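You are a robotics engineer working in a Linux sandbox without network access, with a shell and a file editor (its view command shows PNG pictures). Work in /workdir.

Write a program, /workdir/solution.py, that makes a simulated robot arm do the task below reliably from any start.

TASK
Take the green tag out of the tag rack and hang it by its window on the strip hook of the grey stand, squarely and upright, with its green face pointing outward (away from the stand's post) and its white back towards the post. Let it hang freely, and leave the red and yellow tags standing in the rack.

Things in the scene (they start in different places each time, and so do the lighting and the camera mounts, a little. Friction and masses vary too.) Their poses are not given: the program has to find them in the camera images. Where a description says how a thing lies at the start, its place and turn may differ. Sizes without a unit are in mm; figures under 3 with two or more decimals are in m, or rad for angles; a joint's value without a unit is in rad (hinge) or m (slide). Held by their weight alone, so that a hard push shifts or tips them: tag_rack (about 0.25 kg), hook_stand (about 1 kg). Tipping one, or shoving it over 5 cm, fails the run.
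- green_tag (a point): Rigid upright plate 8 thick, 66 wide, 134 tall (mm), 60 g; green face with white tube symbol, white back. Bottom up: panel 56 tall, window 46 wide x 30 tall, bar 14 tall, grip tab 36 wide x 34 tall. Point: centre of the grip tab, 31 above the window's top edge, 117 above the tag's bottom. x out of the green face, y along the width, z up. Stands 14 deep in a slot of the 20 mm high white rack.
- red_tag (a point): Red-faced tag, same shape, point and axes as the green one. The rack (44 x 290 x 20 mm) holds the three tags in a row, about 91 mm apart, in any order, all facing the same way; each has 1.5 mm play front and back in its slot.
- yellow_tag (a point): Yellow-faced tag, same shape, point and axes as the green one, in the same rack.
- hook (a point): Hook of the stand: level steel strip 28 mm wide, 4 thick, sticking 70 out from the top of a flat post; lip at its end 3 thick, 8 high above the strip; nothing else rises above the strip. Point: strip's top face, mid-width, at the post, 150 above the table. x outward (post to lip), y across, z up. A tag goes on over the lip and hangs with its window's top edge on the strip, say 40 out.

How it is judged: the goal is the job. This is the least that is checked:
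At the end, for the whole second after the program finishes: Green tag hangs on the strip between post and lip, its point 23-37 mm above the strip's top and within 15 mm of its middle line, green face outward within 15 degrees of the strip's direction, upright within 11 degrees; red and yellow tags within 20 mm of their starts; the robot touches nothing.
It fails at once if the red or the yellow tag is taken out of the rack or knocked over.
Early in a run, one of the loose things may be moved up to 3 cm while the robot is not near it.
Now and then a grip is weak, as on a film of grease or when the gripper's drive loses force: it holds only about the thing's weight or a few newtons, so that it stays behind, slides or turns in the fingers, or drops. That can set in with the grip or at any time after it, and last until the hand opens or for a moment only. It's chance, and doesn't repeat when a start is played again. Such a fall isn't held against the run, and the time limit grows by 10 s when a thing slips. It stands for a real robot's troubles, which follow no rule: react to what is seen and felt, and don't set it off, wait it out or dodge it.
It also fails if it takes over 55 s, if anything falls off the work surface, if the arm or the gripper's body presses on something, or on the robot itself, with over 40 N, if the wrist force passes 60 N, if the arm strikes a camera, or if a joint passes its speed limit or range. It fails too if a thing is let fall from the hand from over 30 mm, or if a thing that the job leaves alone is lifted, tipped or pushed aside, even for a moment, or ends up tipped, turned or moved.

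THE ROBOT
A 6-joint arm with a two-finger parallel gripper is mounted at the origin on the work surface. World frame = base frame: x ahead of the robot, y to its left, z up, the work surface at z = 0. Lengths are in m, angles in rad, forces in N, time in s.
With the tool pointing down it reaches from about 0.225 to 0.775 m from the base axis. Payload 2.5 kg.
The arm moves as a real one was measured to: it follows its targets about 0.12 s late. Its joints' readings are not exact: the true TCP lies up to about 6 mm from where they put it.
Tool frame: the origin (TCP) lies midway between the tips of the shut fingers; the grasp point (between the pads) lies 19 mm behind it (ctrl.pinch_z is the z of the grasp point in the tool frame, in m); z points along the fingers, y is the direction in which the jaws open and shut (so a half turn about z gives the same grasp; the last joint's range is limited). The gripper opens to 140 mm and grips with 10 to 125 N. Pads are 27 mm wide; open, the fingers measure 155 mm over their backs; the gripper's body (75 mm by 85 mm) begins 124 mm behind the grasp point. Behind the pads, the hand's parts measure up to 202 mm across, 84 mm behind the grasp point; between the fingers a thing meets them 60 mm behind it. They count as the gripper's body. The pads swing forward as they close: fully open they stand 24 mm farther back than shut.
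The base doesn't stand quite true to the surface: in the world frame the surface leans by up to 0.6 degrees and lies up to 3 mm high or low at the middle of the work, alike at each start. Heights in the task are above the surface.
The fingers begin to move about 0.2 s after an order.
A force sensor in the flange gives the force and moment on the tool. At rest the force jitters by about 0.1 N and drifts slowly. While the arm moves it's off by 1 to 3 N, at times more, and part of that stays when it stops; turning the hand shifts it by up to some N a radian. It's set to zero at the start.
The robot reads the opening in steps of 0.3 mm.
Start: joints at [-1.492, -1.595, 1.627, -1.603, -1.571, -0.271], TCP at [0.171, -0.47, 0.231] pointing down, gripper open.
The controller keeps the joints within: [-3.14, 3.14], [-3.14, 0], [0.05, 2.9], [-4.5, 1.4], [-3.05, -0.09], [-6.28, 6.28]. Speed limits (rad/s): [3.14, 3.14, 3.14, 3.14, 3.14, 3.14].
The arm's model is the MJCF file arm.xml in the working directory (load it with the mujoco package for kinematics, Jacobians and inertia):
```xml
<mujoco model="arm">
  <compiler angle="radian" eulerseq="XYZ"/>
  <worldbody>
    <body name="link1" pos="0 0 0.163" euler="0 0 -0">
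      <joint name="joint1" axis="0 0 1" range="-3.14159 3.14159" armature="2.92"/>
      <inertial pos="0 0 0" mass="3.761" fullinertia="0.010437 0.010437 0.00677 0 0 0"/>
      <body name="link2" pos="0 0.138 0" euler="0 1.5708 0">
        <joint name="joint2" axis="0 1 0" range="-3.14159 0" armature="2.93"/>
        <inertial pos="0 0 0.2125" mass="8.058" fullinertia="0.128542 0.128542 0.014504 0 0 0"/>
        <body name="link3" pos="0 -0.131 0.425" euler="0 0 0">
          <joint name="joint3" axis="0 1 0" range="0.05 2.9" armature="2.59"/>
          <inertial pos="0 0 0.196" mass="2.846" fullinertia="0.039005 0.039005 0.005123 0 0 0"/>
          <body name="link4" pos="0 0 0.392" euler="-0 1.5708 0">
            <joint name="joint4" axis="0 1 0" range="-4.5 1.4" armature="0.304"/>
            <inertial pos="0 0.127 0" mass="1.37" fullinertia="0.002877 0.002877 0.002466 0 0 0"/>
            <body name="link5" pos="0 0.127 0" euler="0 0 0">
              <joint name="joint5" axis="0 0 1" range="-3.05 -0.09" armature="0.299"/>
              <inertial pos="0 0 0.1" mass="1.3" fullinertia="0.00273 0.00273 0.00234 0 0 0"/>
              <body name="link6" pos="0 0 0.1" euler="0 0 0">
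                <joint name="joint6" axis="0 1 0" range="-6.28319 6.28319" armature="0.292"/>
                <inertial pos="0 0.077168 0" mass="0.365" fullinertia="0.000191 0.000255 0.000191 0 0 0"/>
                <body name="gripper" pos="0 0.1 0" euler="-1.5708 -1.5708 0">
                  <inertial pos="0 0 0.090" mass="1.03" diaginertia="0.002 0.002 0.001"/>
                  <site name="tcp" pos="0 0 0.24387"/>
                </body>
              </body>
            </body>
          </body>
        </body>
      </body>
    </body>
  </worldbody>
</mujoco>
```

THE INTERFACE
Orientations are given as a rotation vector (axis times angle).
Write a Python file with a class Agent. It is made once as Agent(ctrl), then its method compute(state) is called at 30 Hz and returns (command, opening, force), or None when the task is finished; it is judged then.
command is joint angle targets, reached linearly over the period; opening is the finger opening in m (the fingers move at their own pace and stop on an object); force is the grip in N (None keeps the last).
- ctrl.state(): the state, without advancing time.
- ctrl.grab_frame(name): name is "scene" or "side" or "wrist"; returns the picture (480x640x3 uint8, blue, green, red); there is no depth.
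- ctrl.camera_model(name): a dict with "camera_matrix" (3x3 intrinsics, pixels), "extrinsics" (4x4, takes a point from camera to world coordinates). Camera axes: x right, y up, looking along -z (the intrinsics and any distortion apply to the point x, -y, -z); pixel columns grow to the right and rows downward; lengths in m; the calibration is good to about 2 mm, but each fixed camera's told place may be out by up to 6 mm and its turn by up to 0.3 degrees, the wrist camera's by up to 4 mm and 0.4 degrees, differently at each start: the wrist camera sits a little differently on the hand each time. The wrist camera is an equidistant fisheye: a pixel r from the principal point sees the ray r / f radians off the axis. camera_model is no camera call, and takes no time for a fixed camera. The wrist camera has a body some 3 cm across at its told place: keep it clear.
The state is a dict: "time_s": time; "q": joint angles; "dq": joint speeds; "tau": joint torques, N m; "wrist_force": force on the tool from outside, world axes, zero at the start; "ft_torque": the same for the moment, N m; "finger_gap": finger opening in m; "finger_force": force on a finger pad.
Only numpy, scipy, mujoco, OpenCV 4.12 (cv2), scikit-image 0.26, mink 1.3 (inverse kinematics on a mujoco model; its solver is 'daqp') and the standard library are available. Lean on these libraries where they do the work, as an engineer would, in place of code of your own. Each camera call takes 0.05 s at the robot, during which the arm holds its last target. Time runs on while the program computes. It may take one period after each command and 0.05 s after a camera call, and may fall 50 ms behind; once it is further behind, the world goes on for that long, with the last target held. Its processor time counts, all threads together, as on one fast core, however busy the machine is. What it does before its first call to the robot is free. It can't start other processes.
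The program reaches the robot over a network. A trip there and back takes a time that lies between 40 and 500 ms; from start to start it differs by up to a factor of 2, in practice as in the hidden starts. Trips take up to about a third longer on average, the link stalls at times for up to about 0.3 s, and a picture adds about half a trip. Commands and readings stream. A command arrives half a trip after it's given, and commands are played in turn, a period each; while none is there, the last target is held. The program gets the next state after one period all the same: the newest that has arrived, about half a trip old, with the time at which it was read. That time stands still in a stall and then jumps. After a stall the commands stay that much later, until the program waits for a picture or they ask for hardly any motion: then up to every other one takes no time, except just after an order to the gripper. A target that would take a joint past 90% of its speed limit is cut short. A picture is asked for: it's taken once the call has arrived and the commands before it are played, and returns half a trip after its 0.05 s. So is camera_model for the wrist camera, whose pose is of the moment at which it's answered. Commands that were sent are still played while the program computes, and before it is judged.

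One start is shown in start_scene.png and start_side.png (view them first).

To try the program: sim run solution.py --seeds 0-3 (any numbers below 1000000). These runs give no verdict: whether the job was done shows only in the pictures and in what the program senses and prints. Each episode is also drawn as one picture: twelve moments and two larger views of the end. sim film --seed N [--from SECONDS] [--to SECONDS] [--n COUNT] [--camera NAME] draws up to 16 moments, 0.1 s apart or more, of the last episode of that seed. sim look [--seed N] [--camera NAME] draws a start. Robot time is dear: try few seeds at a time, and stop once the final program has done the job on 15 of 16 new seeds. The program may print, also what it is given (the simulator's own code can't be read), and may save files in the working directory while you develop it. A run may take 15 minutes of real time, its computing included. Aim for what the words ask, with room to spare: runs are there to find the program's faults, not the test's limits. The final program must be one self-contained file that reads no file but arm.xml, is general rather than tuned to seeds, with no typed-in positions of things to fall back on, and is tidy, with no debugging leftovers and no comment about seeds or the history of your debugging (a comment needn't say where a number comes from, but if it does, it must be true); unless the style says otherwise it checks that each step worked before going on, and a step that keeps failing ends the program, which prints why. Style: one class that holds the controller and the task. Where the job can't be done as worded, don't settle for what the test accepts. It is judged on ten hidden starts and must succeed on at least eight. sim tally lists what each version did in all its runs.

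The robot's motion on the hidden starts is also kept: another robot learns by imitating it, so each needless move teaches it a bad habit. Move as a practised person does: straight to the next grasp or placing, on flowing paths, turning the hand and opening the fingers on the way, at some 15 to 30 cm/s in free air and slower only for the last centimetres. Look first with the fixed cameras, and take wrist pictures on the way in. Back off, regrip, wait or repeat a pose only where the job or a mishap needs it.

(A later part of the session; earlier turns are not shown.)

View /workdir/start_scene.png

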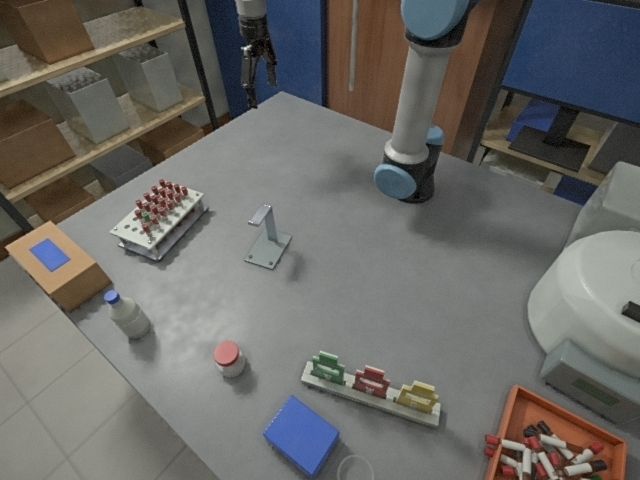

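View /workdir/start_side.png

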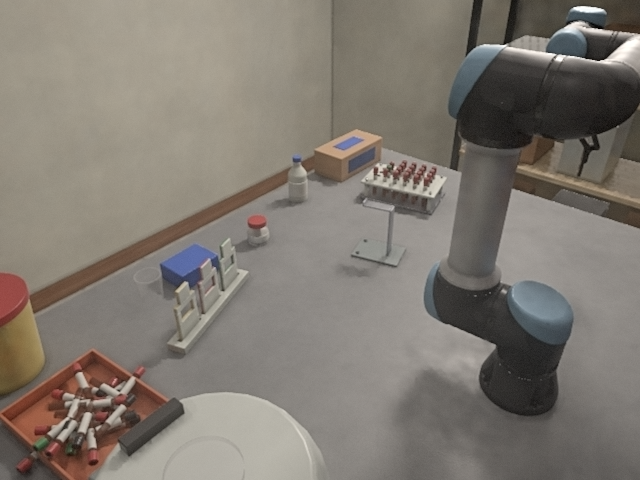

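```bash
cd /workdir; cat > solution.py <<'E'
"""Take the green tag out of its rack and hang it on the strip hook.

Things are modelled as sets of boxes and found by matching their edges in the
pictures: first in the fixed cameras, then closely in the wrist camera. Poses
are 4x4 matrices. The task is a generator that yields once per control period.
"""
import itertools
from types import SimpleNamespace

import cv2
import mink
import mujoco
import numpy as np
from numpy.linalg import inv, norm
from scipy.interpolate import BSpline
from scipy.spatial.transform import Rotation

cv2.setNumThreads(1)

# Boxes in mm (x0, x1, y0, y1, z0, z1) about the tag's point, the hook's point and,
# for the rack, the middle tag's point.
TAG_BOXES = np.array([(-4, 4, -33, 33, -117, -61), (-4, 4, -33, -23, -61, -31),
                      (-4, 4, 23, 33, -61, -31), (-4, 4, -33, 33, -31, -17),
                      (-4, 4, -18, 18, -17, 17)])
STAND_BOXES = [(-40, 89, -44.5, 44.5, -150, -145), (-6, 0, -14, 14, -145, 0),
               (0, 72, -14, 14, -4, 0), (69, 72, -14, 14, 0, 8)]
RACK_BOX = (-22, 22, -145, 145, -123, -103)
SLOTS = (-0.091, 0.0, 0.091)
HOOK_Z, RACKED_Z, STANDING_Z = 0.150, 0.123, 0.117  # heights of the points above the table
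PAINTS = np.array([(0, .71, -.71), (-.41, -.41, .82), (-.81, .32, .49)])  # green, red, yellow
WORK_AREA = ((0.15, -0.55), (0.80, 0.55))

# The tag's point in the hook's frame on its way on.
FACING = (0.110, 0, 0.049)
AT_LIP = (0.088, 0, 0.049)
THREADED = (0.038, 0, 0.049)
SEATED = (0.038, 0, 0.034)
HANGING = (0.038, 0, 0.031)

PERIOD = 1 / 30
FAST, SLOW, CREEP = 0.29, 0.06, 0.005  # m/s
ACCELERATION = 0.7
TURN_LENGTH = 0.2  # a radian of turn takes as long as this much travel
TAB_OPENING, EDGE_OPENING = 0.040, 0.056  # round the tab's thickness, round its width
TAB_FORCE, EDGE_FORCE = 30, 90
FINGER_DEPTH = 0.015  # fingertips below the tag's point
CLEAR_Z = 0.20  # fingertips at this height pass over the tags and the stand
ATTEMPTS = 5


def pose(position=(0, 0, 0), turn=(0, 0, 0)):
    """Pose, or stack of poses, from position and rotation vector."""
    position, turn = np.broadcast_arrays(position, turn)
    T = np.tile(np.eye(4), position.shape[:-1] + (1, 1))
    T[..., :3, 3] = position
    T[..., :3, :3] = Rotation.from_rotvec(np.array(turn, float)).as_matrix()
    return T


def apply(T, points):
    """Points moved by a pose, or by each of a stack of poses."""
    return np.asarray(points) @ np.swapaxes(T[..., :3, :3], -1, -2) + T[..., None, :3, 3]


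def yaw_of(T):
    return np.arctan2(-T[0, 1], T[1, 1])


def levelled(T):
    return pose(T[:3, 3], (0, 0, yaw_of(T)))


def raised(T, height):
    return pose((0, 0, height)) @ T


def span(limit, step):
    count = round(limit / step)
    return np.arange(-count, count + 1) * step


class Agent:
    def __init__(self, ctrl):
        self.ctrl = ctrl
        self.model = mujoco.MjModel.from_xml_path("arm.xml")
        self.arm = mink.Configuration(self.model)
        self.tcp_task = mink.FrameTask("tcp", "site", position_cost=1, orientation_cost=1)
        self.tag_shape = self.make_tag()
        self.stand_shape = self.make_shape(STAND_BOXES, 0.004)
        self.rack_shape = self.make_rack(SLOTS)
        # The tool in the tag's frame: pointing down, jaws across the tab's thickness.
        self.top_grip = pose((0, 0, -FINGER_DEPTH), np.pi * np.sqrt(0.5) * np.array([1, -1, 0]))
        self.state = self.q = self.coords = None
        self.opening, self.force = TAB_OPENING, TAB_FORCE
        self.wrist_matrix = self.hand_eye = None
        self.camera_shift = {"scene": np.zeros(3), "side": np.zeros(3)}
        self.rack = self.slot = self.hook = self.tag = None
        self.grip = None  # the tool in the tag's frame while the tag is held
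        self.steps = self.run()

    def compute(self, state):
        self.state = state
        try:
            next(self.steps)
        except StopIteration:
            return None
        return self.q, self.opening, self.force

    # ------------------------------------------------------------------ the task

    def run(self):
        """A step that fails raises RuntimeError; the job is then taken up from where it stands."""
        self.q = np.array(self.state["q"])
        self.coords = self.to_coords(self.forward(self.q), 0.0)
        for _ in range(ATTEMPTS):
            try:
                if self.slot is None:
                    self.survey()
                elif self.tag is None:
                    yield from self.find_lost_tag()
                if not self.hangs_well():
                    yield from self.fetch_and_hang()
                print("Done: the green tag hangs on the hook.")
                return
            except RuntimeError as failure:
                print(f"At {self.state['time_s']:.1f} s: {failure}.")
        print(f"Giving up after {ATTEMPTS} attempts, for the reasons above.")

    def fetch_and_hang(self):
        if self.grip is None:
            if self.tag[2, 2] < 0.8:
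                yield from self.stand_tag_up()
            yield from self.pick()
            yield from self.carry()
        yield from self.thread()
        yield from self.let_go()

    def survey(self):
        """Find the stand, the rack and the green tag's slot with the fixed cameras."""
        self.calibrate_wrist()
        views = self.fixed_views()
        hooks = self.locate(views, self.stand_shape, HOOK_Z, WORK_AREA, span(np.pi, 0.14))
        racks = self.locate(views, self.rack_shape, RACKED_Z, WORK_AREA, span(np.pi / 2, 0.06))
        if not hooks or not racks:
            raise RuntimeError("the fixed cameras don't show both the stand and the rack")
        facing, slot = self.read_colours(racks)
        self.hook, self.rack = self.mean_pose(hooks), self.mean_pose(racks) @ facing
        self.slot = pose((0, slot, 0))
        self.tag = self.rack @ self.slot
        self.rack_shape = self.make_rack([y for y in SLOTS if y != slot])

    def pick(self):
        """Look at the upright tag from above, then grip its tab."""
        self.opening, self.force = TAB_OPENING, TAB_FORCE
        above = raised(levelled(self.tag) @ self.top_grip, 0.085)
        via = pose((above[:3, 3] - self.coords[:3]) * -0.25) @ above
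        via[2, 3] = max(via[2, 3], CLEAR_Z + 0.02)
        far = norm(above[:2, 3] - self.coords[:2]) > 0.1
        yield from self.move([via, above] if far else [above])
        self.sight_upright_tag((yield from self.wrist_view()))
        grasp = self.tag @ self.top_grip
        lead_in = grasp @ pose((0, 0, -0.06))
        if not (yield from self.move([lead_in, grasp @ pose((0, 0, -0.03)), grasp], 0.15,
                                     slow_end=0.02, push=(grasp[:3, 2], 6))):
            yield from self.move([lead_in])
            raise RuntimeError("the fingers met something on the way to the tab")
        self.opening = 0.0
        yield
        self.update_hook(self.fixed_views())  # the fingers close meanwhile
        yield from self.confirm_grip(self.top_grip, 0.008, TAB_OPENING)

    def confirm_grip(self, grip, thickness, reopening):
        """Wait for the fingers to bear firmly on something as thick as expected."""
        for _ in range(30):
            if (abs(self.state["finger_gap"] - thickness) < 0.004
                    and self.state["finger_force"] > 0.5 * self.force):
                self.grip = grip
                return
            yield
        yield from self.open_fingers(reopening)
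        yield from self.move([self.tool() @ pose((0, 0, -0.05))])
        raise RuntimeError("the fingers didn't close firmly on the tab")

    def carry(self):
        """Lift the tag out and take the shortest clear curve to the front of the hook."""
        start, goal = self.tool() @ inv(self.grip), self.hook @ pose(FACING)
        if self.over_strip(start):
            return
        load = apply(inv(self.grip), self.tag_shape.points[::12])
        routes = []
        for rise, ahead, aside in itertools.product((0.015, 0.06, 0.12), (0, 0.07, -0.07, 0.14),
                                                    (0.06, -0.06, 0.12, -0.12, 0)):
            top = raised(levelled(start), goal[2, 3] + rise - start[2, 3])
            swing = goal @ pose((0.01, aside, rise))
            tags = [start @ pose((0, 0, 0.015)), top, *([top @ pose((ahead, 0, 0))] * bool(ahead)),
                    swing, goal]
            length = norm(np.diff([T[:3, 3] for T in tags], axis=0), axis=1).sum()
            routes.append((length, [T @ self.grip for T in tags]))
        best = None
        for _, route in sorted(routes, key=lambda r: r[0]):
            tools = self.from_coords(self.curve(route, 50))
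            # The margin grows from what there is at the start to 25 mm.
            margin = np.clip(0.5 * norm(tools[:, :2, 3] - tools[0, :2, 3], axis=1), 0, 0.025)
            spare = (self.clearance(tools, load) - margin).min()
            if best is None or spare > best[0]:
                best = spare, route
            if spare > -0.001:
                break
        yield from self.move(best[1], slow_start=0.012)

    def thread(self):
        """Measure hook and tag together, pass the window over the lip and lower it."""
        view = yield from self.wrist_view()
        if not self.update_hook([view]):
            raise RuntimeError("the wrist camera doesn't show the hook")
        self.measure_grip(view)
        on_strip = self.over_strip(self.tool() @ inv(self.grip))
        way = [THREADED, SEATED] if on_strip else [
            np.add(AT_LIP, (0.008, 0, 0)), AT_LIP, np.add(THREADED, (0.02, 0, 0)), THREADED, SEATED]
        if not (yield from self.move([self.at_hook(p) for p in way], SLOW,
                                     push=(-self.hook[:3, 0] - self.hook[:3, 2], 3))):
            if (inv(self.hook) @ self.tool() @ inv(self.grip))[0, 3] > 0.05:
                yield from self.back_off("the tag caught on the hook")
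        view = yield from self.wrist_view()
        hook, support = self.fit([view], self.stand_shape, self.hook, (.003, .003, .002, 0, 0, .02))
        if support < 0.45 or norm(hook[:2, 3] - self.hook[:2, 3]) > 0.005:
            yield from self.back_off("the hook isn't where the tag was threaded")

    def back_off(self, reason):
        out = FACING[0] - (inv(self.hook) @ self.tool() @ inv(self.grip))[0, 3]
        yield from self.move([pose(out * self.hook[:3, 0]) @ self.tool()], SLOW)
        raise RuntimeError(reason)

    def let_go(self):
        """Open, draw the fingers off upward and see that the tag hangs."""
        yield from self.open_fingers(0.032)
        yield from self.move([raised(self.tool(), 0.065)], 0.2)
        self.tag = self.tag_on_hook((yield from self.wrist_view()))
        if not self.hangs_well():
            raise RuntimeError("the tag doesn't hang squarely on the hook")

    def at_hook(self, point):
        return self.hook @ pose(point) @ self.grip

    def over_strip(self, tag):
        x, y, z = (inv(self.hook) @ tag)[:3, 3]
        return 0 < x < 0.078 and abs(y) < 0.015 and z > 0.02

    def hangs_well(self):
        if self.tag is None or self.grip is not None:
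            return False
        T = inv(self.hook) @ self.tag
        return (self.over_strip(self.tag) and T[0, 3] < 0.066
                and T[0, 0] > np.cos(0.2) and T[2, 2] > np.cos(0.15))

    # ------------------------------------------------------------------ after a drop

    def check_hold(self):
        """If the fingers have shut on nothing, the tag stayed behind or has to be sought."""
        if self.dropped():
            if norm(self.forward(self.state["q"])[:2, 3] - self.tag[:2, 3]) > 0.03:
                self.tag = None
            self.grip = None
            raise RuntimeError("the tag slipped out of the fingers")

    def dropped(self):
        return self.grip is not None and self.state["finger_gap"] < 0.003

    def find_lost_tag(self):
        """Rise for a view, then look on the hook, and on the table for a lying or standing tag."""
        self.opening = EDGE_OPENING
        yield from self.move([raised(self.tool(), max(0.05, CLEAR_Z + 0.04 - self.coords[2]))])
        wrist = yield from self.wrist_view()
        self.tag = self.tag_on_hook(wrist)
        if self.tag is None:
            self.tag = self.tag_on_table([wrist, *self.fixed_views()])
        if self.tag is None:
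            inward = -0.1 * self.coords[:2] / norm(self.coords[:2])
            if norm(self.coords[:2]) > 0.45:
                yield from self.move([pose((*inward, 0)) @ self.tool()])
            raise RuntimeError("no camera shows the green tag")

    def stand_tag_up(self):
        """Take a lying tag by its tab's edges, hand aslant, and stand it on the table."""
        self.opening, self.force = EDGE_OPENING, EDGE_FORCE
        views = self.fixed_views()
        grip, route = self.plan_edge_grip(views)
        yield from self.move(route)
        view = yield from self.wrist_view()
        self.tag = self.track_tag([view], self.tag, (.004, .004, .004, .04, .08, .08), pivot=-0.05,
                                  y=span(0.012, 0.002), z=span(0.012, 0.002), roll=span(0.08, 0.04))
        if self.tag is None:
            raise RuntimeError("the lying tag isn't where it was seen")
        spot = self.plan_standing_spot(views, grip)

        grasp = self.tag @ grip @ pose((0, 0, self.pad_setback(EDGE_OPENING)))
        yield from self.move([raised(grasp, 0.04), raised(grasp, 0.008)], 0.15, slow_end=0.01,
                             push=((0, 0, -1), 5))
        yield from self.touch_down(0.013)
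        swing = self.pad_setback(EDGE_OPENING) - self.pad_setback(0.034)
        yield from self.move([raised(self.tool(), 0.0008) @ pose((0, 0, -swing))])
        self.opening = 0.0
        yield from self.confirm_grip(inv(self.tag) @ self.tool(), 0.036, EDGE_OPENING)

        yield from self.move(self.standing_route(self.tool(), spot @ self.grip), 0.2, slow_start=0.01)
        for _ in range(2):
            view = yield from self.wrist_view()
            held = self.track_tag([view], view.tool @ inv(self.grip), (.001, .002, .002, .02, .1, .02),
                                  y=span(0.004, 0.002), z=span(0.006, 0.002), pitch=span(0.6, 0.03))
            if held is not None:
                self.grip = inv(held) @ view.tool
                break
        yield from self.move([raised(spot @ self.grip, h) for h in (0.02, 0.007)], 0.1,
                             push=((0, 0, -1), 5))
        yield from self.touch_down(0.018)
        self.tag = levelled(self.tool() @ inv(self.grip))
        yield from self.open_fingers(EDGE_OPENING + 0.01)
        yield from self.move([raised(self.tool(), 0.06)], 0.2)

    def plan_edge_grip(self, views):
        """The slant at which the hand gets to the lying tab most freely, and the way to it."""
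        up = np.sign(self.tag[2, 0])
        hand = self.make_shape(self.hand_boxes(EDGE_OPENING), 0.02).points
        options = []
        for slant in np.radians([45, 30, 15]):
            grip = np.eye(4)
            grip[:3, 0] = up * np.sin(slant), 0, -np.cos(slant)
            grip[:3, 2] = -up * np.cos(slant), 0, -np.sin(slant)
            grip[:3, 1] = np.cross(grip[:3, 2], grip[:3, 0])
            # The pads' lower corner is level with the tag's underside, their overlap mid-tab.
            grip[:3, 3] = np.add((-0.004 * up, 0, 0.0032 / np.tan(slant)), 0.0135 * grip[:3, 0])
            grasp = self.tag @ grip
            look = raised(grasp, 0.04) @ pose((0, 0, -0.04))
            route = [raised(look, CLEAR_Z + 0.04 - look[2, 3]), raised(look, 0.05), look]
            room = self.clearance(self.from_coords(self.curve(route + [grasp], 30)), hand).min()
            if room > 0.002 and self.reachable(route + [grasp]):
                merit = 20 * min(room, 0.015) + 0.1 * slant - self.clutter(views, apply(grasp, hand))
                options.append((merit, grip, route))
        if not options:
            raise RuntimeError("the tag lies where the hand can't get at its tab")
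        return max(options, key=lambda o: o[0])[1:]

    def plan_standing_spot(self, views, grip):
        """A bare place close by where the tag can be stood up and then taken from above."""
        hand = self.make_shape(self.hand_boxes(EDGE_OPENING), 0.03).points
        load = np.vstack([hand, apply(inv(grip), self.tag_shape.points[::20])])
        patch = np.array(list(itertools.product(span(0.04, 0.01), span(0.04, 0.01), [-STANDING_Z])))
        options = []
        for dx, dy in itertools.product(span(0.15, 0.05), repeat=2):
            place = pose((self.tag[0, 3] + dx, self.tag[1, 3] + dy, STANDING_Z))
            if not 0.35 < norm(place[:2, 3]) < 0.72 or self.clearance(place[None], patch)[0] < 0.04:
                continue
            cost = np.hypot(dx, dy) + 3 * self.clutter(views, apply(place, patch))
            for turn in span(np.pi, np.pi / 4)[1:]:
                spot = place @ pose(turn=(0, 0, yaw_of(self.tag) + turn))
                options.append((cost + 0.05 * (abs(turn) + abs(yaw_of(inv(self.hook) @ spot))), spot))
        for _, spot in sorted(options, key=lambda o: o[0])[:60]:
            route = self.standing_route(self.tag @ grip, spot @ grip)
            room = self.clearance(self.from_coords(self.curve(route, 20)), load)
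            if room.min() > 0.002 and room[10:].min() > 0.02 and self.reachable(route):
                return spot
        raise RuntimeError("there is no free place to stand the tag up")

    @staticmethod
    def standing_route(start, end):
        return [raised(start, 0.06), raised(start, 0.15), raised(end, 0.07), raised(end, 0.03)]

    # ------------------------------------------------------------------ motion

    def forward(self, q):
        self.arm.update(np.asarray(q))
        return self.arm.get_transform_frame_to_world("tcp", "site").as_matrix()

    def inverse(self, T, q, rounds=2):
        self.arm.update(q)
        self.tcp_task.set_target(mink.SE3.from_matrix(T))
        for _ in range(rounds):
            step = mink.solve_ik(self.arm, [self.tcp_task], 1.0, "daqp", damping=1e-4)
            self.arm.integrate_inplace(step, 1.0)
        return self.arm.q

    def tool(self):
        """The tool pose last commanded."""
        return self.from_coords(self.coords)

    def to_coords(self, T, near_yaw):
        """Tool pose as position, tilt from straight down, and a yaw that never winds the wrist up."""
        tilt = Rotation.align_vectors(T[:3, 2], (0, 0, -1))[0].as_rotvec()
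        yaw = yaw_of(pose(turn=-tilt) @ T @ inv(self.top_grip))
        nearest = np.unwrap([near_yaw, yaw])[1]
        return np.array([*T[:3, 3], *tilt[:2], nearest if abs(nearest) < 3.7 else yaw])

    def from_coords(self, c):
        T = pose(c[..., :3], c[..., 3:] * (1, 1, 0)) @ pose(turn=c[..., 3:] * (0, 0, 1))
        T[..., :3, :3] = T[..., :3, :3] @ self.top_grip[:3, :3]
        return T

    def curve(self, route, count):
        """Samples of the smooth curve from the present pose that rounds the route's corners."""
        corners = [self.coords]
        for T in route:
            corners.append(self.to_coords(T, corners[-1][5]))
        degree = min(2, len(route))
        knots = np.pad(np.linspace(0, 1, len(corners) - degree + 1), degree, "edge")
        return BSpline(knots, corners, degree)(np.linspace(0, 1, count))

    def timed(self, path, speed, slow_start, slow_end):
        """The path resampled once a period, within the limits on speed and acceleration."""
        steps = np.diff(path, axis=0) * np.repeat([1, TURN_LENGTH], 3)
        ds = norm(steps, axis=1) + 1e-9
        s = np.append(0, np.cumsum(ds))
        bend = norm(np.diff(steps / ds[:, None], axis=0), axis=1) / ds[1:]
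        limit = np.pad(np.minimum(speed, np.sqrt(ACCELERATION / (bend + 1e-9))), 1)
        careful = (s < slow_start) | (s > s[-1] - slow_end)
        limit[careful] = np.minimum(limit[careful], SLOW)
        v = np.sqrt((limit ** 2 + 2 * ACCELERATION * abs(s - s[:, None])).min(axis=1))
        t = np.append(0, np.cumsum(2 * ds / (v[1:] + v[:-1])))
        progress = np.interp(np.arange(-3, t[-1] / PERIOD + 5) * PERIOD, t, s)
        progress = np.convolve(progress, np.array([1, 2, 3, 2, 1]) / 9, "valid")
        return np.column_stack([np.interp(progress, s, column) for column in path.T])

    def move(self, route, speed=FAST, slow_start=0.0, slow_end=0.0, push=None):
        """Follow a route. With push = (direction, force), stop and return False on such a contact."""
        path = self.timed(self.curve(route, 300), speed, slow_start, slow_end)
        forces = [self.state["wrist_force"]] * 3
        for i, coords in enumerate(path):
            if self.dropped():
                for index in i - 1 + np.cumsum(np.linspace(0.9, 0.1, 9)):
                    self.command(np.array([np.interp(index, range(len(path)), c) for c in path.T]))
                    yield
                self.check_hold()
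            forces.append(self.state["wrist_force"])
            if push:
                change = np.median(forces[-25:-2], axis=0) - forces[-2:]
                if (change @ push[0]).min() > push[1]:
                    self.command(self.to_coords(self.forward(self.state["q"]), self.coords[5]))
                    yield
                    return False
            self.command(coords)
            yield
        return True

    def command(self, coords):
        self.coords = coords
        self.q = self.q + np.clip(self.inverse(self.tool(), self.q) - self.q, -0.08, 0.08)

    def touch_down(self, depth):
        yield from self.move([raised(self.tool(), -depth)], CREEP, push=((0, 0, -1), 1.5))

    def open_fingers(self, opening):
        self.opening, self.grip = opening, None
        for _ in range(60):
            yield
            if self.state["finger_gap"] > opening - 0.012:
                return
        raise RuntimeError("the fingers don't open")

    def reachable(self, route):
        """Whether the arm can follow the route, away from its limits and its own base."""
        q = self.q
        for T in self.from_coords(self.curve(route, 25)):
            q = self.inverse(T, q, rounds=4)
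            wrist = apply(T, [(0, 0, -0.34)])[0]
            if (abs(self.forward(q) - T).max() > 0.002 or q[2] < 0.35 or not -2.75 < q[4] < -0.4
                    or norm(wrist[:2]) < 0.26):
                return False
        return True

    def clearance(self, frames, points):
        """For each frame, the least distance from its points to the stand, rack and other tags."""
        least = []
        for shape, T in ((self.stand_shape, self.hook), (self.rack_shape, self.rack)):
            p = apply(inv(T) @ frames, points)[:, :, None]
            least.append(norm(p - np.clip(p, shape.low, shape.high), axis=-1).min(axis=(1, 2)))
        return np.minimum(*least)

    # ------------------------------------------------------------------ shapes

    @staticmethod
    def make_solid(boxes):
        bounds = np.reshape(boxes, (-1, 3, 2)) / 1000
        return SimpleNamespace(bounds=bounds, low=bounds[..., 0], high=bounds[..., 1])

    def make_shape(self, boxes, step):
        """A solid with points along its edges, their directions and their outward sides."""
        shape, rows = self.make_solid(boxes), []
        for box, axis in itertools.product(shape.bounds, range(3)):
            across = [(axis + 1) % 3, (axis + 2) % 3]
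            count = max(1, round(np.ptp(box[axis]) / step))
            around = np.zeros((4, 3))
            around[:, across] = list(itertools.product((-1, 1), repeat=2))
            for corner in itertools.product(*box[across]):
                p = np.zeros((count, 3))
                p[:, across] = corner
                p[:, axis] = np.interp(np.arange(count) + 0.5, (0, count), box[axis])
                probes = (p[:, None] + 1e-4 * around)[:, :, None]
                solid = ((probes > shape.low) & (probes < shape.high)).all(-1).any(-1)
                # A true edge has material in one or three of the quadrants round it.
                rows += [(point, np.eye(3)[axis], -(filled @ around))
                         for point, filled in zip(p, solid) if filled.sum() % 2]
        shape.points, shape.directions, shape.outward = np.swapaxes(rows, 0, 1)
        return shape

    def make_rack(self, slots):
        tags = [TAG_BOXES + np.array([0, 0, 1, 1, 0, 0]) * 1000 * y for y in slots]
        return self.make_shape(np.vstack([RACK_BOX, *tags]), 0.008)

    def make_tag(self):
        """The tag, with the seam between its green and white halves and samples of its skin."""
        tag = self.make_shape(TAG_BOXES, 0.003)
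        outline = tag.points[:, 0] > 0.0039
        seam, side = tag.points[outline] * (0, 1, 1), tag.outward[outline] * (0, 1, 1)
        tag.points = np.vstack([tag.points, seam])
        tag.directions = np.vstack([tag.directions, tag.directions[outline]])
        tag.outward = np.vstack([tag.outward, 0 * side])
        face = (seam - 0.004 * side + (0.004, 0, 0))[::3]
        skin = np.vstack([seam + (0.002, 0, 0), face])
        areas = np.vstack([12 * side, np.tile((100, 0, 0), (len(face), 1))])  # normals times mm^2
        tag.skin, tag.areas = (np.vstack([a, a * (-1, 1, 1)]) for a in (skin, areas))
        return tag

    @staticmethod
    def pad_setback(gap):
        """How far the pads stand behind the TCP, swinging on links of 0.1 m."""
        return 0.1 * (np.sqrt(1 - 0.05 ** 2) - np.sqrt(1 - (gap / 0.2 - 0.05) ** 2))

    def hand_boxes(self, gap):
        """The two pads, then rough boxes round the linkage, body, wrist and camera."""
        y, z = 500 * gap, -1000 * self.pad_setback(gap)
        boxes = []
        for x, y0, y1, z0, z1 in ((13.5, y, y + 7.5, z - 65, z), (14, y + 7, y + 22, z - 75, z - 45),
                                  (19, y / 2 + 5, y + 40, z - 100, z - 70), (19, 5, y / 2 + 65, -150, z - 95)):
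            boxes += [(-x, x, y0, y1, z0, z1), (-x, x, -y1, -y0, z0, z1)]
        return boxes + [(-38, 38, -43, 43, -244, -143), (-60, 60, -60, 60, -400, -290),
                        (60, 98, 0, 36, -245, -230)]

    # ------------------------------------------------------------------ cameras

    def grab(self, name):
        """A picture with its camera's pose, and the known things that may block its view."""
        image = self.ctrl.grab_frame(name)
        self.state = self.ctrl.state()
        tool = self.forward(self.state["q"])
        if name == "wrist":
            matrix, T = self.wrist_matrix, tool @ self.hand_eye
        else:
            model = self.ctrl.camera_model(name)
            matrix, T = model["camera_matrix"], pose(self.camera_shift[name]) @ model["extrinsics"]
        log = cv2.LUT(image, np.log(np.arange(20, 276, dtype=np.float32)))
        sparse = log[::8, ::8].reshape(-1, 3)
        cast = np.median(sparse - sparse.mean(axis=1, keepdims=True), axis=0)
        hand = self.make_solid(self.hand_boxes(self.state["finger_gap"]))
        return SimpleNamespace(name=name, log=log - cast, matrix=matrix, T=T, tool=tool, hand=hand)

    def fixed_views(self):
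        return [self.grab(name) for name in self.camera_shift]

    def wrist_view(self):
        for _ in range(3):  # the arm trails its targets
            yield
        view = self.grab("wrist")
        self.check_hold()
        return view

    def calibrate_wrist(self):
        """Correct the wrist camera's told mounting by where it sees the fingertips."""
        model = self.ctrl.camera_model("wrist")
        self.wrist_matrix = model["camera_matrix"]
        self.hand_eye = inv(self.forward(self.state["q"])) @ model["extrinsics"]
        view = self.grab("wrist")
        pads = self.make_shape(self.hand_boxes(self.state["finger_gap"])[:2], 0.002)
        tips = pads.points[:, 2] > pads.high[0, 2] - 0.03
        pads.points, pads.directions = pads.points[tips], pads.directions[tips]
        seen, support = self.fit([view], pads, view.tool, (.003, .003, .001, 0, 0, .005),
                                 reaches=(8, 6, 5, 4, 3, 2, 1.5, 1))
        if support > 0.4:
            self.hand_eye = inv(seen) @ view.T

    @staticmethod
    def project(view, points):
        c = (points - view.T[:3, 3]) @ (view.T[:3, :3] * (1, -1, -1))
        if view.name == "wrist":
            radius = np.sqrt(c[..., 0] ** 2 + c[..., 1] ** 2) + 1e-9
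            scale = np.arctan2(radius, c[..., 2]) / radius
        else:
            scale = 1 / c[..., 2]
        return c[..., :2] * (scale * view.matrix[0, 0])[..., None] + view.matrix[:2, 2]

    @staticmethod
    def sample(image, pixels):
        return cv2.remap(image, pixels.astype(np.float32), None, cv2.INTER_LINEAR,
                         borderMode=cv2.BORDER_REPLICATE)

    def visible(self, view, points, *solids):
        """Which points are in the picture and hidden by neither the hand nor a (shape, pose)."""
        pixels = self.project(view, points)
        seen = ((pixels > 3) & (pixels < (636, 476))).all(axis=1)
        for shape, T in ((view.hand, view.tool), *solids):
            p = apply(inv(T), points)
            ray = (inv(T) @ view.T)[:3, 3] - p + 1e-12
            a, b = (shape.low[:, None] + 5e-5 - p) / ray, (shape.high[:, None] - 5e-5 - p) / ray
            seen &= (np.minimum(a, b).max(-1).clip(0) >= np.maximum(a, b).min(-1)).all(axis=0)
        return seen

    def blockers(self, shape):
        """The other things, as (shape, pose), that may hide part of this one."""
        if shape is self.tag_shape:
            return [(self.stand_shape, self.hook), (self.rack_shape, self.rack)]
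        return [] if self.grip is None else [(self.tag_shape, self.tool() @ inv(self.grip))]

    # ------------------------------------------------------------------ finding things

    def locate(self, views, shape, height, area, yaws, cell=0.004):
        """Find an upright thing: (view, pose) for each view that shows it clearly."""
        best, found = 0.0, []
        for T in self.candidates(views, shape, pose((0, 0, height)), area, yaws, cell, 3):
            fits = [(v, *self.fit([v], shape, T, (.01, .01, .002, 0, 0, .1))) for v in views]
            total = sum(support for _, _, support in fits)
            if total > best:
                best, found = total, [(v, T) for v, T, support in fits if support > 0.48]
        return found

    def locate_near(self, views, shape, T):
        """Find a thing again that may have been moved a few centimetres."""
        area = T[:2, 3] - 0.048, T[:2, 3] + 0.048
        height = HOOK_Z if shape is self.stand_shape else RACKED_Z
        return self.locate(views, shape, height, area, yaw_of(T) + span(0.28, 0.035), 0.003)

    @staticmethod
    def mean_pose(found):
        return levelled(np.mean([T for _, T in found], axis=0))

    def update_hook(self, views):
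        found = self.locate_near(views, self.stand_shape, self.hook)
        if found:
            self.hook = self.mean_pose(found)
        return bool(found)

    def read_colours(self, racks):
        """Which way the tags face (no turn or a half turn) and which slot holds the green one."""
        painted = self.tag_shape.skin[:, 0] > 0
        skin, areas = self.tag_shape.skin[painted], self.tag_shape.areas[painted]
        options = []
        for facing in (pose(), pose(turn=(0, 0, np.pi))):
            match = np.zeros((3, 3))
            for (view, rack), (k, y) in itertools.product(racks, enumerate(SLOTS)):
                T = rack @ facing @ pose((0, y, 0))
                points = apply(T, skin)
                weight = (areas @ (inv(T) @ view.T)[:3, 3]).clip(0)
                weight *= self.visible(view, points, (self.rack_shape, rack))
                colour = self.sample(view.log, self.project(view, points)[None])[0]
                colour -= colour.mean(axis=1, keepdims=True)
                match[k] += PAINTS @ (weight @ colour) / (weight.sum() + 1e-9)
            options += [(match[order, range(3)].sum(), facing, SLOTS[order[0]])
                        for order in itertools.permutations(range(3))]
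        return max(options, key=lambda o: o[0])[1:]

    def sight_upright_tag(self, view):
        """Measure the tag from above: in its slot, where it may lean, or standing free."""
        if norm((inv(self.rack @ self.slot) @ self.tag)[:3, 3]) < 0.03:
            found = self.locate_near([view], self.rack_shape, self.rack)
            if not found:
                found = self.locate_near(self.fixed_views(), self.rack_shape, self.rack)
            if found:
                self.rack = self.mean_pose(found)
            tag = self.track_tag([view], self.rack @ self.slot, (.001, .002, 0, 0, .01, .01),
                                 pivot=-0.11, x=span(0.002, 0.002), y=span(0.008, 0.002),
                                 pitch=span(0.22, 0.01))
        else:
            tag = self.track_tag([view], self.tag, (.002, .002, 0, 0, .01, .03),
                                 x=span(0.012, 0.001), y=span(0.01, 0.002), yaw=span(0.12, 0.04))
        self.tag = tag
        if tag is None:
            raise RuntimeError("the wrist camera doesn't show the green tag where it should stand")
        if tag[2, 2] > np.cos(0.05):
            self.tag = levelled(tag)

    def measure_grip(self, wrist):
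        """See how the tag sits in the fingers; if it has slid or turned, measure it face on too."""
        expected = wrist.tool @ inv(self.grip)
        slides = np.arange(-0.03, 0.005, 0.002)
        held = self.track_tag([wrist], expected, (.001, .002, .002, .02, .005, .005),
                              y=span(0.002, 0.002), z=slides, roll=span(0.3, 0.03))
        if held is not None:
            window = [(0, -0.023, -0.046), (0, 0.023, -0.046)]
            if norm(apply(held, window) - apply(expected, window), axis=1).max() < 0.0035:
                return
        views = [wrist]
        for view, hook in self.locate_near(self.fixed_views(), self.stand_shape, self.hook):
            shift = self.hook[:3, 3] - hook[:3, 3]
            self.camera_shift[view.name] += shift
            view.T = pose(shift) @ view.T
            views.append(view)
        self.check_hold()
        held = self.track_tag(views, expected, (.001, .003, .003, .03, .005, .005),
                              y=span(0.009, 0.003), z=slides, roll=span(0.6, 0.04))
        if held is None:
            raise RuntimeError("the cameras don't show how the tag sits in the fingers")
        self.grip = inv(held) @ wrist.tool

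    def tag_on_hook(self, view):
        return self.track_tag([view], self.hook @ pose(HANGING), (.002, .002, .001, .01, .05, .05),
                              x=span(0.036, 0.001), y=span(0.008, 0.004), yaw=span(0.3, 0.075))

    def tag_on_table(self, views):
        """The tag lying face up or face down, or standing, within a fall's reach of the hand."""
        area = self.coords[:2] - 0.3, self.coords[:2] + 0.3
        rests = (pose((0, 0, 0.004), (0, -np.pi / 2, 0)), pose((0, 0, 0.004), (0, np.pi / 2, 0)),
                 pose((0, 0, STANDING_Z)))
        best, found = 0.0, None
        for rest in rests:
            for T in self.candidates(views, self.tag_shape, rest, area, span(np.pi, 0.12), 0.004, 3):
                sightings = []
                for view in views:
                    seen, support = self.fit([view], self.tag_shape, T, (.004, .006, .006, .06, .06, .06))
                    green = self.rate_tag(view, seen, seen[None])[1][0]
                    if support > 0.5 and green > 0.05:
                        sightings.append((support + 0.3 * green, seen))
                total = sum(merit for merit, _ in sightings)
                if total > best:
                    best, found = total, sightings[0][1]
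        return found

    def clutter(self, views, points):
        """The share of the low points that no view shows against bare table."""
        points = points[points[:, 2] < 0.15]
        busy = np.ones(len(points))
        for view in views:
            smooth = cv2.GaussianBlur(view.log, (0, 0), 1)
            contrast = cv2.morphologyEx(smooth[..., 1], cv2.MORPH_GRADIENT, np.ones((3, 3)))
            marked = np.float32((contrast > 0.1) | (np.ptp(smooth, axis=2) > 0.15))
            marked = cv2.morphologyEx(marked, cv2.MORPH_CLOSE, np.ones((15, 15)))
            busy = np.minimum(busy, self.sample(marked, self.project(view, points)[None])[0])
        return busy.mean()

    # ------------------------------------------------------------------ edge matching

    @staticmethod
    def edge_maps(image, blur):
        """Contrast-normalised edge strength times cos and sin of twice the gradient's angle."""
        image = cv2.GaussianBlur(image, (0, 0), 0.7)
        gx, gy = cv2.Sobel(image, -1, 1, 0, scale=1 / 8), cv2.Sobel(image, -1, 0, 1, scale=1 / 8)
        xx, yy, xy = (cv2.transform(a, np.full((1, 3), 1 / 3)) for a in (gx * gx, gy * gy, gx * gy))
        level = 0.5 * (xx + yy) + cv2.blur(xx + yy, (9, 9)) + 0.015 ** 2
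        return [cv2.GaussianBlur(a / level, (0, 0), blur) for a in (xx - yy, 2 * xy)]

    def candidates(self, views, shape, rest, area, yaws, cell, count):
        """The best poses on a grid of places and yaws, judged by the shape's level upper edges.

        Each picture is mapped onto the plane of each level, where a move is a plain shift.
        """
        points, directions = shape.points @ rest[:3, :3].T, shape.directions @ rest[:3, :3].T
        upper = np.flatnonzero((abs(directions[:, 2]) < 0.1) & (shape.outward @ rest[2, :3] > 0.1))
        upper = upper[::max(1, round(len(upper) / 80))]
        points, along_y = points[upper], abs(directions[upper, 1]) > 0.5
        levels = points[:, 2].round(4)
        low, border = np.array(area[0]), int(norm(points[:, :2], axis=1).max() / cell) + 2
        nx, ny = np.round((area[1] - low) / cell).astype(int) + 1
        xs, ys = (start + ((np.arange(2 * (n + 2 * border)) - 0.5) / 2 - border) * cell
                  for start, n in zip(low, (nx, ny)))
        turns = pose(turn=np.outer(yaws, (0, 0, 1)))
        shifts = np.round(apply(turns, points)[..., :2] / cell).astype(int) + border
        total = np.zeros((len(yaws), ny, nx), np.float32)
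        for view in views:
            scores = np.zeros_like(total)
            for z in np.unique(levels):
                plane = np.stack(np.broadcast_arrays(xs, ys[:, None], z + rest[2, 3]), axis=-1)
                maps = self.edge_maps(self.sample(view.log, self.project(view, plane)), 1.3)
                cos, sin = (cv2.resize(m, None, fx=.5, fy=.5, interpolation=cv2.INTER_AREA) for m in maps)
                for score, yaw, shift in zip(scores, yaws, shifts):
                    edges = cv2.addWeighted(cos, np.cos(2 * yaw), sin, np.sin(2 * yaw), 0)
                    for (i, j), plus in zip(shift[levels == z].tolist(), along_y[levels == z]):
                        (np.add if plus else np.subtract)(score, edges[j:j + ny, i:i + nx], out=score)
            # Different cameras may disagree by a cell or two.
            total += [cv2.dilate(s, np.ones((3, 3))) for s in scores] if len(views) > 1 else scores
        found = []
        for _ in range(count):
            k, j, i = np.unravel_index(total.argmax(), total.shape)
            found.append(pose((*(low + cell * np.array([i, j])), 0)) @ turns[k] @ rest)
            total[max(k - 3, 0):k + 4, max(j - 4, 0):j + 5, max(i - 4, 0):i + 5] = -np.inf
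        return found

    def edge_normals(self, view, points, directions):
        """Pixels and image normals of edge points, and weights that discount foreshortened ones."""
        pixels = self.project(view, points)
        tangents = self.project(view, points + 1e-4 * directions) - pixels
        length = norm(tangents, axis=-1) + 1e-12
        normals = tangents[..., ::-1] * (1, -1) / length[..., None]
        return pixels, normals, np.minimum(length / np.percentile(length, 75), 1)

    def nearest_edges(self, view, pixels, normals, reach):
        """Offset along each normal to the likeliest edge in the picture, and its clarity (0 to 1)."""
        offsets = np.arange(-2 * reach - 1.5, 2 * reach + 1.6, 0.5)
        lines = pixels[:, None] + offsets[:, None] * normals[:, None]
        along = (normals[:, ::-1] * (1.2, -1.2))[:, None]
        profile = sum(self.sample(view.log, lines + k * along) for k in (-1, 0, 1)) / 3
        slope = np.sqrt(((profile[:, 2:] - profile[:, :-2]) ** 2).mean(axis=-1))
        a, b, c, offsets = slope[:, :-2], slope[:, 1:-1], slope[:, 2:], offsets[2:-2]
        merit = ((b >= a) & (b > c)) * np.sqrt(b) * np.exp(-0.5 * (offsets / reach) ** 2)
        peak = np.arange(len(pixels)), merit.argmax(axis=1)
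        a, b, c = a[peak], b[peak], c[peak]
        fine = np.clip(0.25 * (a - c) / np.minimum(a - 2 * b + c, -1e-9), -0.25, 0.25)
        return offsets[peak[1]] + fine, (merit[peak] > 0) * b ** 2 / (b ** 2 + 0.03 ** 2)

    def fit(self, views, shape, guess, spread, reaches=(4, 3, 2, 2, 1.5, 1, 1)):
        """Pull a shape onto the pictures' edges: its pose, and the share of its edges confirmed.

        spread is how far the guess may be out along and about each of its own axes;
        reaches are the search distances of the successive rounds, in pixels.
        """
        T, x, spread = guess, np.zeros(6), np.array(spread)
        masks = [(view, self.visible(view, apply(T, shape.points), (shape, T), *self.blockers(shape)))
                 for view in views]
        masks = [(view, mask) for view, mask in masks if mask.mean() > 0.15]
        if not masks:
            return guess, 0.0
        for reach in reaches:
            hessian, gradient, support = np.eye(6), -x, []
            axes = T[:3, :3].T[:, None]
            for view, mask in masks:
                points = apply(T, shape.points[mask])
                pixels, normals, size = self.edge_normals(view, points, shape.directions[mask] @ axes[:, 0])
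                offset, clarity = self.nearest_edges(view, pixels, normals, reach)
                motions = np.vstack([axes + 0 * points, np.cross(axes, points - T[:3, 3])])
                flow = (self.project(view, points + 1e-5 * motions) - pixels) / 1e-5
                jacobian = (flow * normals).sum(axis=-1).T * spread
                weight = 0.3 * clarity * size / (1 + (2 * offset / reach) ** 2)
                hessian += jacobian.T @ (jacobian * weight[:, None])
                gradient += jacobian.T @ (weight * offset)
                support.append(np.average(clarity * np.exp(-0.5 * offset ** 2), weights=size))
            x += np.linalg.solve(hessian, gradient)
            T = guess @ pose(*(x * spread).reshape(2, 3))
        return T, np.mean(support)

    def rate_tag(self, view, guess, poses):
        """For poses near a guess: how well the tag's edges match, and its green and white halves."""
        tag, others = self.tag_shape, self.blockers(self.tag_shape)
        edge = self.visible(view, apply(guess, tag.points), (tag, guess), *others)
        edge &= (tag.directions[:, 0] > 0) | (np.arange(len(edge)) % 3 == 0)  # thin out long edges
        skin = self.visible(view, apply(guess, tag.skin), (tag, guess), *others)
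        if edge.sum() < 20 or skin.sum() < 20:
            return np.zeros((2, len(poses)))
        _, normals, size = self.edge_normals(view, apply(guess, tag.points[edge]),
                                             tag.directions[edge] @ guess[:3, :3].T)
        pixels = self.project(view, apply(poses, tag.points[edge]))
        if not hasattr(view, "edges"):
            view.edges = self.edge_maps(view.log, 1.0)
        nx, ny = normals.T
        cos, sin = (self.sample(m, pixels) for m in view.edges)
        edges = (cos * (nx ** 2 - ny ** 2) + sin * 2 * nx * ny) @ size / size.sum()

        colour = self.sample(view.log, self.project(view, apply(poses, tag.skin[skin])))
        green = ((colour[..., 1] - np.maximum(colour[..., 0], colour[..., 2]) - 0.03) / 0.12).clip(0, 1)
        area = (inv(poses) @ view.T[:, 3])[:, :3] @ tag.areas[skin].T
        front, back = (area.clip(0) * (side * tag.skin[skin, 0] > 0) for side in (1, -1))
        shares = [(green * w).sum(axis=1) / (w.sum(axis=1) + 1e-9) for w in (front, back)]
        return np.array([edges, shares[0] - shares[1]])

    def track_tag(self, views, guess, spread, pivot=0.0, **ranges):
        """Search the green tag over ranges of x, y, z, roll, pitch and yaw about a guess, then fit it.

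        Turns are about the point at height pivot in the tag. Returns None if the tag isn't there.
        """
        axes = [ranges.get(name, [0.0]) for name in ("x", "y", "z", "roll", "pitch", "yaw")]
        grid = np.array(list(itertools.product(*axes)))
        poses = guess @ pose(grid[:, :3] + (0, 0, pivot), grid[:, 3:]) @ pose((0, 0, -pivot))
        edges, green = sum(self.rate_tag(view, guess, poses) for view in views)
        T, support = self.fit(views, self.tag_shape, poses[np.argmax(edges + 0.3 * green)], spread,
                              reaches=(2, 1.5, 1, 1))
        green = max(self.rate_tag(view, T, T[None])[1][0] for view in views)
        return T if support > 0.4 and green > 0.2 else None
E
cat > mk.py <<'E'
import sys
src=open('solution.py').read()
src+='''
import pickle,time,os
np.set_printoptions(precision=1,suppress=True,linewidth=200)
Base=Agent
def rel(A,B):
    D=inv(A)@B;return np.r_[1000*D[:3,3],np.degrees(Rotation.from_matrix(D[:3,:3]).as_rotvec())]
class Agent(Base):
    def __init__(s,c):
        super().__init__(c);s.V=[];s.tr=[];s.ph='';s.n=0;s.once=set()
    def compute(s,st):
        r=super().compute(st);s.n+=1
        if r is not None: r=s.inject(r)
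        s.tr.append((st,s.coords,s.ph))
        if r is None or s.n%300==0: s.save(r is None)
        return r
    def save(s,last):
        if last: print('id',s.id)
        pickle.dump((s.V,s.tr),open(f'/workdir/d/r{s.id}.pkl','wb'))
    def inject(s,r): return r
    def grab(s,n):
        g=s.ctrl.grab_frame;box=[]
        c=s.ctrl;s.ctrl=SimpleNamespace(grab_frame=lambda n:(box.append(g(n)),box[0])[1],state=c.state,camera_model=c.camera_model)
        v=super().grab(n);s.ctrl=c
        if not s.V: s.id=int(box[0].sum())%100000;s.rng=np.random.default_rng(s.id);print('id',s.id)
        s.V.append(dict(name=n,img=box[0],matrix=v.matrix,T=v.T,tool=v.tool,st=s.state,ph=s.ph,hook=s.hook,rack=s.rack,slot=s.slot,tag=s.tag,grip=s.grip,coords=s.coords,fits=[]));v.rec=s.V[-1]
        return v
    def fit(s,V,sh,g,*a,**k):
        r=super().fit(V,sh,g,*a,**k);s.last=r;s.sups=getattr(s,'sups',[])+[round(float(r[1]),2)]
        if sys._getframe(1).f_code.co_name in('calibrate_wrist','thread'): print(' fit',sys._getframe(1).f_code.co_name,rel(g,r[0]),'%.2f'%r[1])
        return r
    def locate_near(s,V,sh,T):
        s.sups=[];r=super().locate_near(V,sh,T);print(' near','stand' if sh is s.stand_shape else 'rack',[(v.name,rel(T,x)[[0,1,2,5]].round(1).tolist()) for v,x in r],s.sups);return r
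    def track_tag(s,V,g,*a,**k):
        t=time.process_time();r=super().track_tag(V,g,*a,**k);T,q=s.last;t=time.process_time()-t
        for v in V:v.rec['fits'].append(T)
        print(' tag %.1f'%s.state['time_s'],sys._getframe(1).f_code.co_name,len(V),rel(g,T),'sup %.2f green %.2f cpu %.2f'%(q,s.rate_tag(V[0],T,T[None])[1][0],t),r is not None);return r
    def move(s,*a,**k):
        s.ph=sys._getframe(1).f_code.co_name;s.n0=s.n
        r=yield from super().move(*a,**k)
        if not r: print(' contact',s.ph,s.state['time_s'],1000*s.coords[:3])
        return r
import sys
'''
if len(sys.argv)>1: src+=open(sys.argv[1]).read()
open('dev.py','w').write(src)
E
cat > go.sh <<'E'
python mk.py $2; sim run dev.py --seeds $1 | tee out.txt | grep -v -e '    id ' -e printed: ; awk '/^seed/{s=$2;sub(":","",s)} /  id /{system("mv d/r"$2".pkl d/run"s".pkl 2>/dev/null")}' out.txt
E
bash go.sh 0-3
```

```text
seed 0: ran (26.54 s, 3.77 s of it while the program computed)
  peaks (forces smoothed over 0.04 s; joint_speed as a share of its limit): {'wrist_N': 0.98, 'joint_speed': 0.47}
     fit calibrate_wrist [ 0.  0.  0.  0. -0. -0.] 0.00
     near rack [] [0.0, 0.0, 0.0]
     near rack [('scene', [5.0, -2.5, 0.5, -0.2]), ('side', [-3.7, 0.3, -1.2, 0.5])] [0.86, 0.64, 0.53, 0.61, 0.76, 0.37]
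     tag 5.2 sight_upright_tag 1 [-26.   -8.   -2.7   0.  -12.6  -0. ] sup 0.00 green 0.00 cpu 0.01 False
    At 5.2 s: the wrist camera doesn't show the green tag where it should stand.
     tag 6.4 tag_on_hook 1 [-36.   -8.    0.    0.    0.  -17.2] sup 0.00 green 0.00 cpu 0.01 False
     tag 10.7 sight_upright_tag 1 [-12.  -10.    0.   -0.    0.   -6.9] sup 0.00 green 0.00 cpu 0.01 False
    At 10.7 s: the wrist camera doesn't show the green tag where it should stand.
     tag 11.7 tag_on_hook 1 [-36.   -8.    0.    0.    0.  -17.2] sup 0.00 green 0.00 cpu 0.01 False
     tag 13.8 sight_upright_tag 1 [-12.  -10.    0.   -0.    0.   -6.9] sup 0.00 green 0.00 cpu 0.01 False
    At 13.8 s: the wrist camera doesn't show the green tag where it should stand.
     tag 14.8 tag_on_hook 1 [-36.   -8.    0.    0.    0.  -17.2] sup 0.00 green 0.00 cpu 0.01 False
     near rack [] [0.0, 0.0, 0.0]
     near rack [('scene', [4.4, -1.3, 0.9, -0.3]), ('side', [-4.4, 1.1, -0.8, 0.4])] [0.85, 0.64, 0.55, 0.61, 0.75, 0.44]
     tag 19.6 sight_upright_tag 1 [-26.   -8.   -2.7  -0.  -12.6   0. ] sup 0.00 green 0.00 cpu 0.01 False
    At 19.6 s: the wrist camera doesn't show the green tag where it should stand.
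     tag 20.7 tag_on_hook 1 [-36.   -8.    0.    0.    0.  -17.2] sup 0.00 green 0.00 cpu 0.01 False
     tag 25.2 sight_upright_tag 1 [-12.  -10.    0.    0.    0.   -6.9] sup 0.00 green 0.00 cpu 0.01 False
    At 25.2 s: the wrist camera doesn't show the green tag where it should stand.
    Giving up after 5 attempts, for the reasons above.
seed 1: ran (22.84 s, 4.0 s of it while the program computed)
  peaks (forces smoothed over 0.04 s; joint_speed as a share of its limit): {'wrist_N': 1.06, 'joint_speed': 0.29}
     fit calibrate_wrist [ 0.  0.  0.  0. -0. -0.] 0.00
     near rack [] [0.0, 0.0, 0.0]
     near rack [('scene', [4.0, -3.9, 0.2, 0.1]), ('side', [-2.8, 1.2, 0.0, -0.7])] [0.84, 0.62, 0.67, 0.44, 0.58, 0.5]
     tag 5.4 sight_upright_tag 1 [-26.   -8.   -2.7  -0.  -12.6  -0. ] sup 0.00 green 0.00 cpu 0.01 False
    At 5.4 s: the wrist camera doesn't show the green tag where it should stand.
     tag 6.6 tag_on_hook 1 [-36.   -8.    0.    0.    0.  -17.2] sup 0.00 green 0.00 cpu 0.01 False
     near rack [] [0.0, 0.0, 0.0]
     near rack [('scene', [3.3, -2.5, 0.0, 0.4]), ('side', [-4.1, 4.1, 0.1, -0.0])] [0.84, 0.63, 0.66, 0.49, 0.59, 0.48]
     tag 9.4 sight_upright_tag 1 [-26.   -8.   -2.7  -0.  -12.6  -0. ] sup 0.00 green 0.00 cpu 0.01 False
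    At 9.4 s: the wrist camera doesn't show the green tag where it should stand.
     tag 10.6 tag_on_hook 1 [-36.   -8.    0.    0.    0.  -17.2] sup 0.00 green 0.00 cpu 0.01 False
     near rack [] [0.0, 0.0, 0.0]
     near rack [('scene', [3.7, -3.3, -0.0, 0.2]), ('side', [-3.9, 3.6, 0.1, -0.1])] [0.84, 0.63, 0.64, 0.5, 0.6, 0.48]
     tag 13.4 sight_upright_tag 1 [-26.   -8.   -2.7   0.  -12.6  -0. ] sup 0.00 green 0.00 cpu 0.01 False
    At 13.4 s: the wrist camera doesn't show the green tag where it should stand.
     tag 14.6 tag_on_hook 1 [-36.   -8.    0.    0.    0.  -17.2] sup 0.00 green 0.00 cpu 0.01 False
     near rack [] [0.0, 0.0, 0.0]
     near rack [('scene', [3.8, -3.5, -0.1, 0.2]), ('side', [-3.9, 3.6, 0.1, -0.1])] [0.84, 0.64, 0.64, 0.51, 0.6, 0.48]
     tag 17.4 sight_upright_tag 1 [-26.   -8.   -2.7  -0.  -12.6   0. ] sup 0.00 green 0.00 cpu 0.01 False
    At 17.4 s: the wrist camera doesn't show the green tag where it should stand.
     tag 18.6 tag_on_hook 1 [-36.   -8.    0.    0.    0.  -17.2] sup 0.00 green 0.00 cpu 0.01 False
     near rack [] [0.0, 0.0, 0.0]
     near rack [('scene', [3.7, -3.5, -0.1, 0.1]), ('side', [-3.9, 3.7, 0.1, -0.1])] [0.84, 0.64, 0.64, 0.51, 0.6, 0.49]
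     tag 21.4 sight_upright_tag 1 [-26.   -8.   -2.7  -0.  -12.6   0. ] sup 0.00 green 0.00 cpu 0.01 False
    At 21.4 s: the wrist camera doesn't show the green tag where it should stand.
    Giving up after 5 attempts, for the reasons above.
seed 2: ran (21.89 s, 3.97 s of it while the program computed)
  peaks (forces smoothed over 0.04 s; joint_speed as a share of its limit): {'wrist_N': 2.21, 'joint_speed': 0.33}
     fit calibrate_wrist [ 0.  0.  0.  0. -0. -0.] 0.00
     near rack [] [0.0, 0.0, 0.0]
     near rack [('scene', [-1.2, -1.3, 0.1, -0.2]), ('side', [1.4, -0.1, 0.2, 0.2])] [0.74, 0.74, 0.57, 0.73, 0.57, 0.45]
     tag 5.8 sight_upright_tag 1 [-26.   -8.   -2.7  -0.  -12.6  -0. ] sup 0.00 green 0.00 cpu 0.01 False
    At 5.8 s: the wrist camera doesn't show the green tag where it should stand.
     tag 6.9 tag_on_hook 1 [-36.   -8.    0.    0.    0.  -17.2] sup 0.00 green 0.00 cpu 0.01 False
     near rack [] [0.0, 0.0, 0.0]
     near rack [('scene', [-1.3, -0.7, 0.0, -0.2]), ('side', [1.4, 0.9, 0.1, 0.2])] [0.74, 0.74, 0.57, 0.74, 0.58, 0.46]
     tag 9.6 sight_upright_tag 1 [-26.   -8.   -2.7  -0.  -12.6  -0. ] sup 0.00 green 0.00 cpu 0.01 False
    At 9.6 s: the wrist camera doesn't show the green tag where it should stand.
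     tag 10.7 tag_on_hook 1 [-36.   -8.    0.    0.    0.  -17.2] sup 0.00 green 0.00 cpu 0.01 False
     near rack [] [0.0, 0.0, 0.0]
     near rack [('scene', [-1.4, -0.7, -0.0, -0.3]), ('side', [1.3, 0.7, 0.0, 0.2])] [0.74, 0.75, 0.57, 0.75, 0.57, 0.46]
     tag 13.2 sight_upright_tag 1 [-26.   -8.   -2.7  -0.  -12.6  -0. ] sup 0.00 green 0.00 cpu 0.01 False
    At 13.2 s: the wrist camera doesn't show the green tag where it should stand.
     tag 14.3 tag_on_hook 1 [-36.   -8.    0.    0.    0.  -17.2] sup 0.00 green 0.00 cpu 0.01 False
    At 16.3 s: no camera shows the green tag.
     tag 17.4 tag_on_hook 1 [-36.   -8.    0.    0.    0.  -17.2] sup 0.00 green 0.00 cpu 0.01 False
     near rack [] [0.0, 0.0, 0.0]
     near rack [('scene', [-1.3, -0.7, -0.1, -0.2]), ('side', [1.4, 0.8, 0.0, 0.3])] [0.74, 0.75, 0.6, 0.74, 0.57, 0.46]
     tag 20.4 sight_upright_tag 1 [-26.   -8.   -2.7   0.  -12.6  -0. ] sup 0.00 green 0.00 cpu 0.01 False
    At 20.4 s: the wrist camera doesn't show the green tag where it should stand.
    Giving up after 5 attempts, for the reasons above.
seed 3: ran (11.32 s, 1.52 s of it while the program computed)
  peaks (forces smoothed over 0.04 s; joint_speed as a share of its limit): {'wrist_N': 1.02, 'joint_speed': 0.37}
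     fit calibrate_wrist [ 0.  0.  0.  0. -0. -0.] 0.00
     near rack [] [0.0, 0.0, 0.0]
     near rack [('scene', [1.6, -0.1, -0.4, 0.0]), ('side', [-0.8, -0.8, 0.2, 0.1])] [0.78, 0.81, 0.57, 0.64, 0.57, 0.64]
     tag 5.7 sight_upright_tag 1 [-26.   -8.   -2.7  -0.  -12.6  -0. ] sup 0.00 green 0.00 cpu 0.01 False
    At 5.7 s: the wrist camera doesn't show the green tag where it should stand.
     tag 6.8 tag_on_hook 1 [-36.   -8.    0.    0.    0.  -17.2] sup 0.00 green 0.00 cpu 0.01 False
    At 8.6 s: the tag lies where the hand can't get at its tab.
    At 9.0 s: the tag lies where the hand can't get at its tab.
    At 9.5 s: the tag lies where the hand can't get at its tab.
    At 9.9 s: the tag lies where the hand can't get at its tab.
    Giving up after 5 attempts, for the reasons above.
seed 0 drawn, picture: /workdir/pics/film_31_0.png
seed 1 drawn, picture: /workdir/pics/film_31_1.png
seed 2 drawn, picture: /workdir/pics/film_31_2.png
seed 3 drawn, picture: /workdir/pics/film_31_3.png
4 run
```

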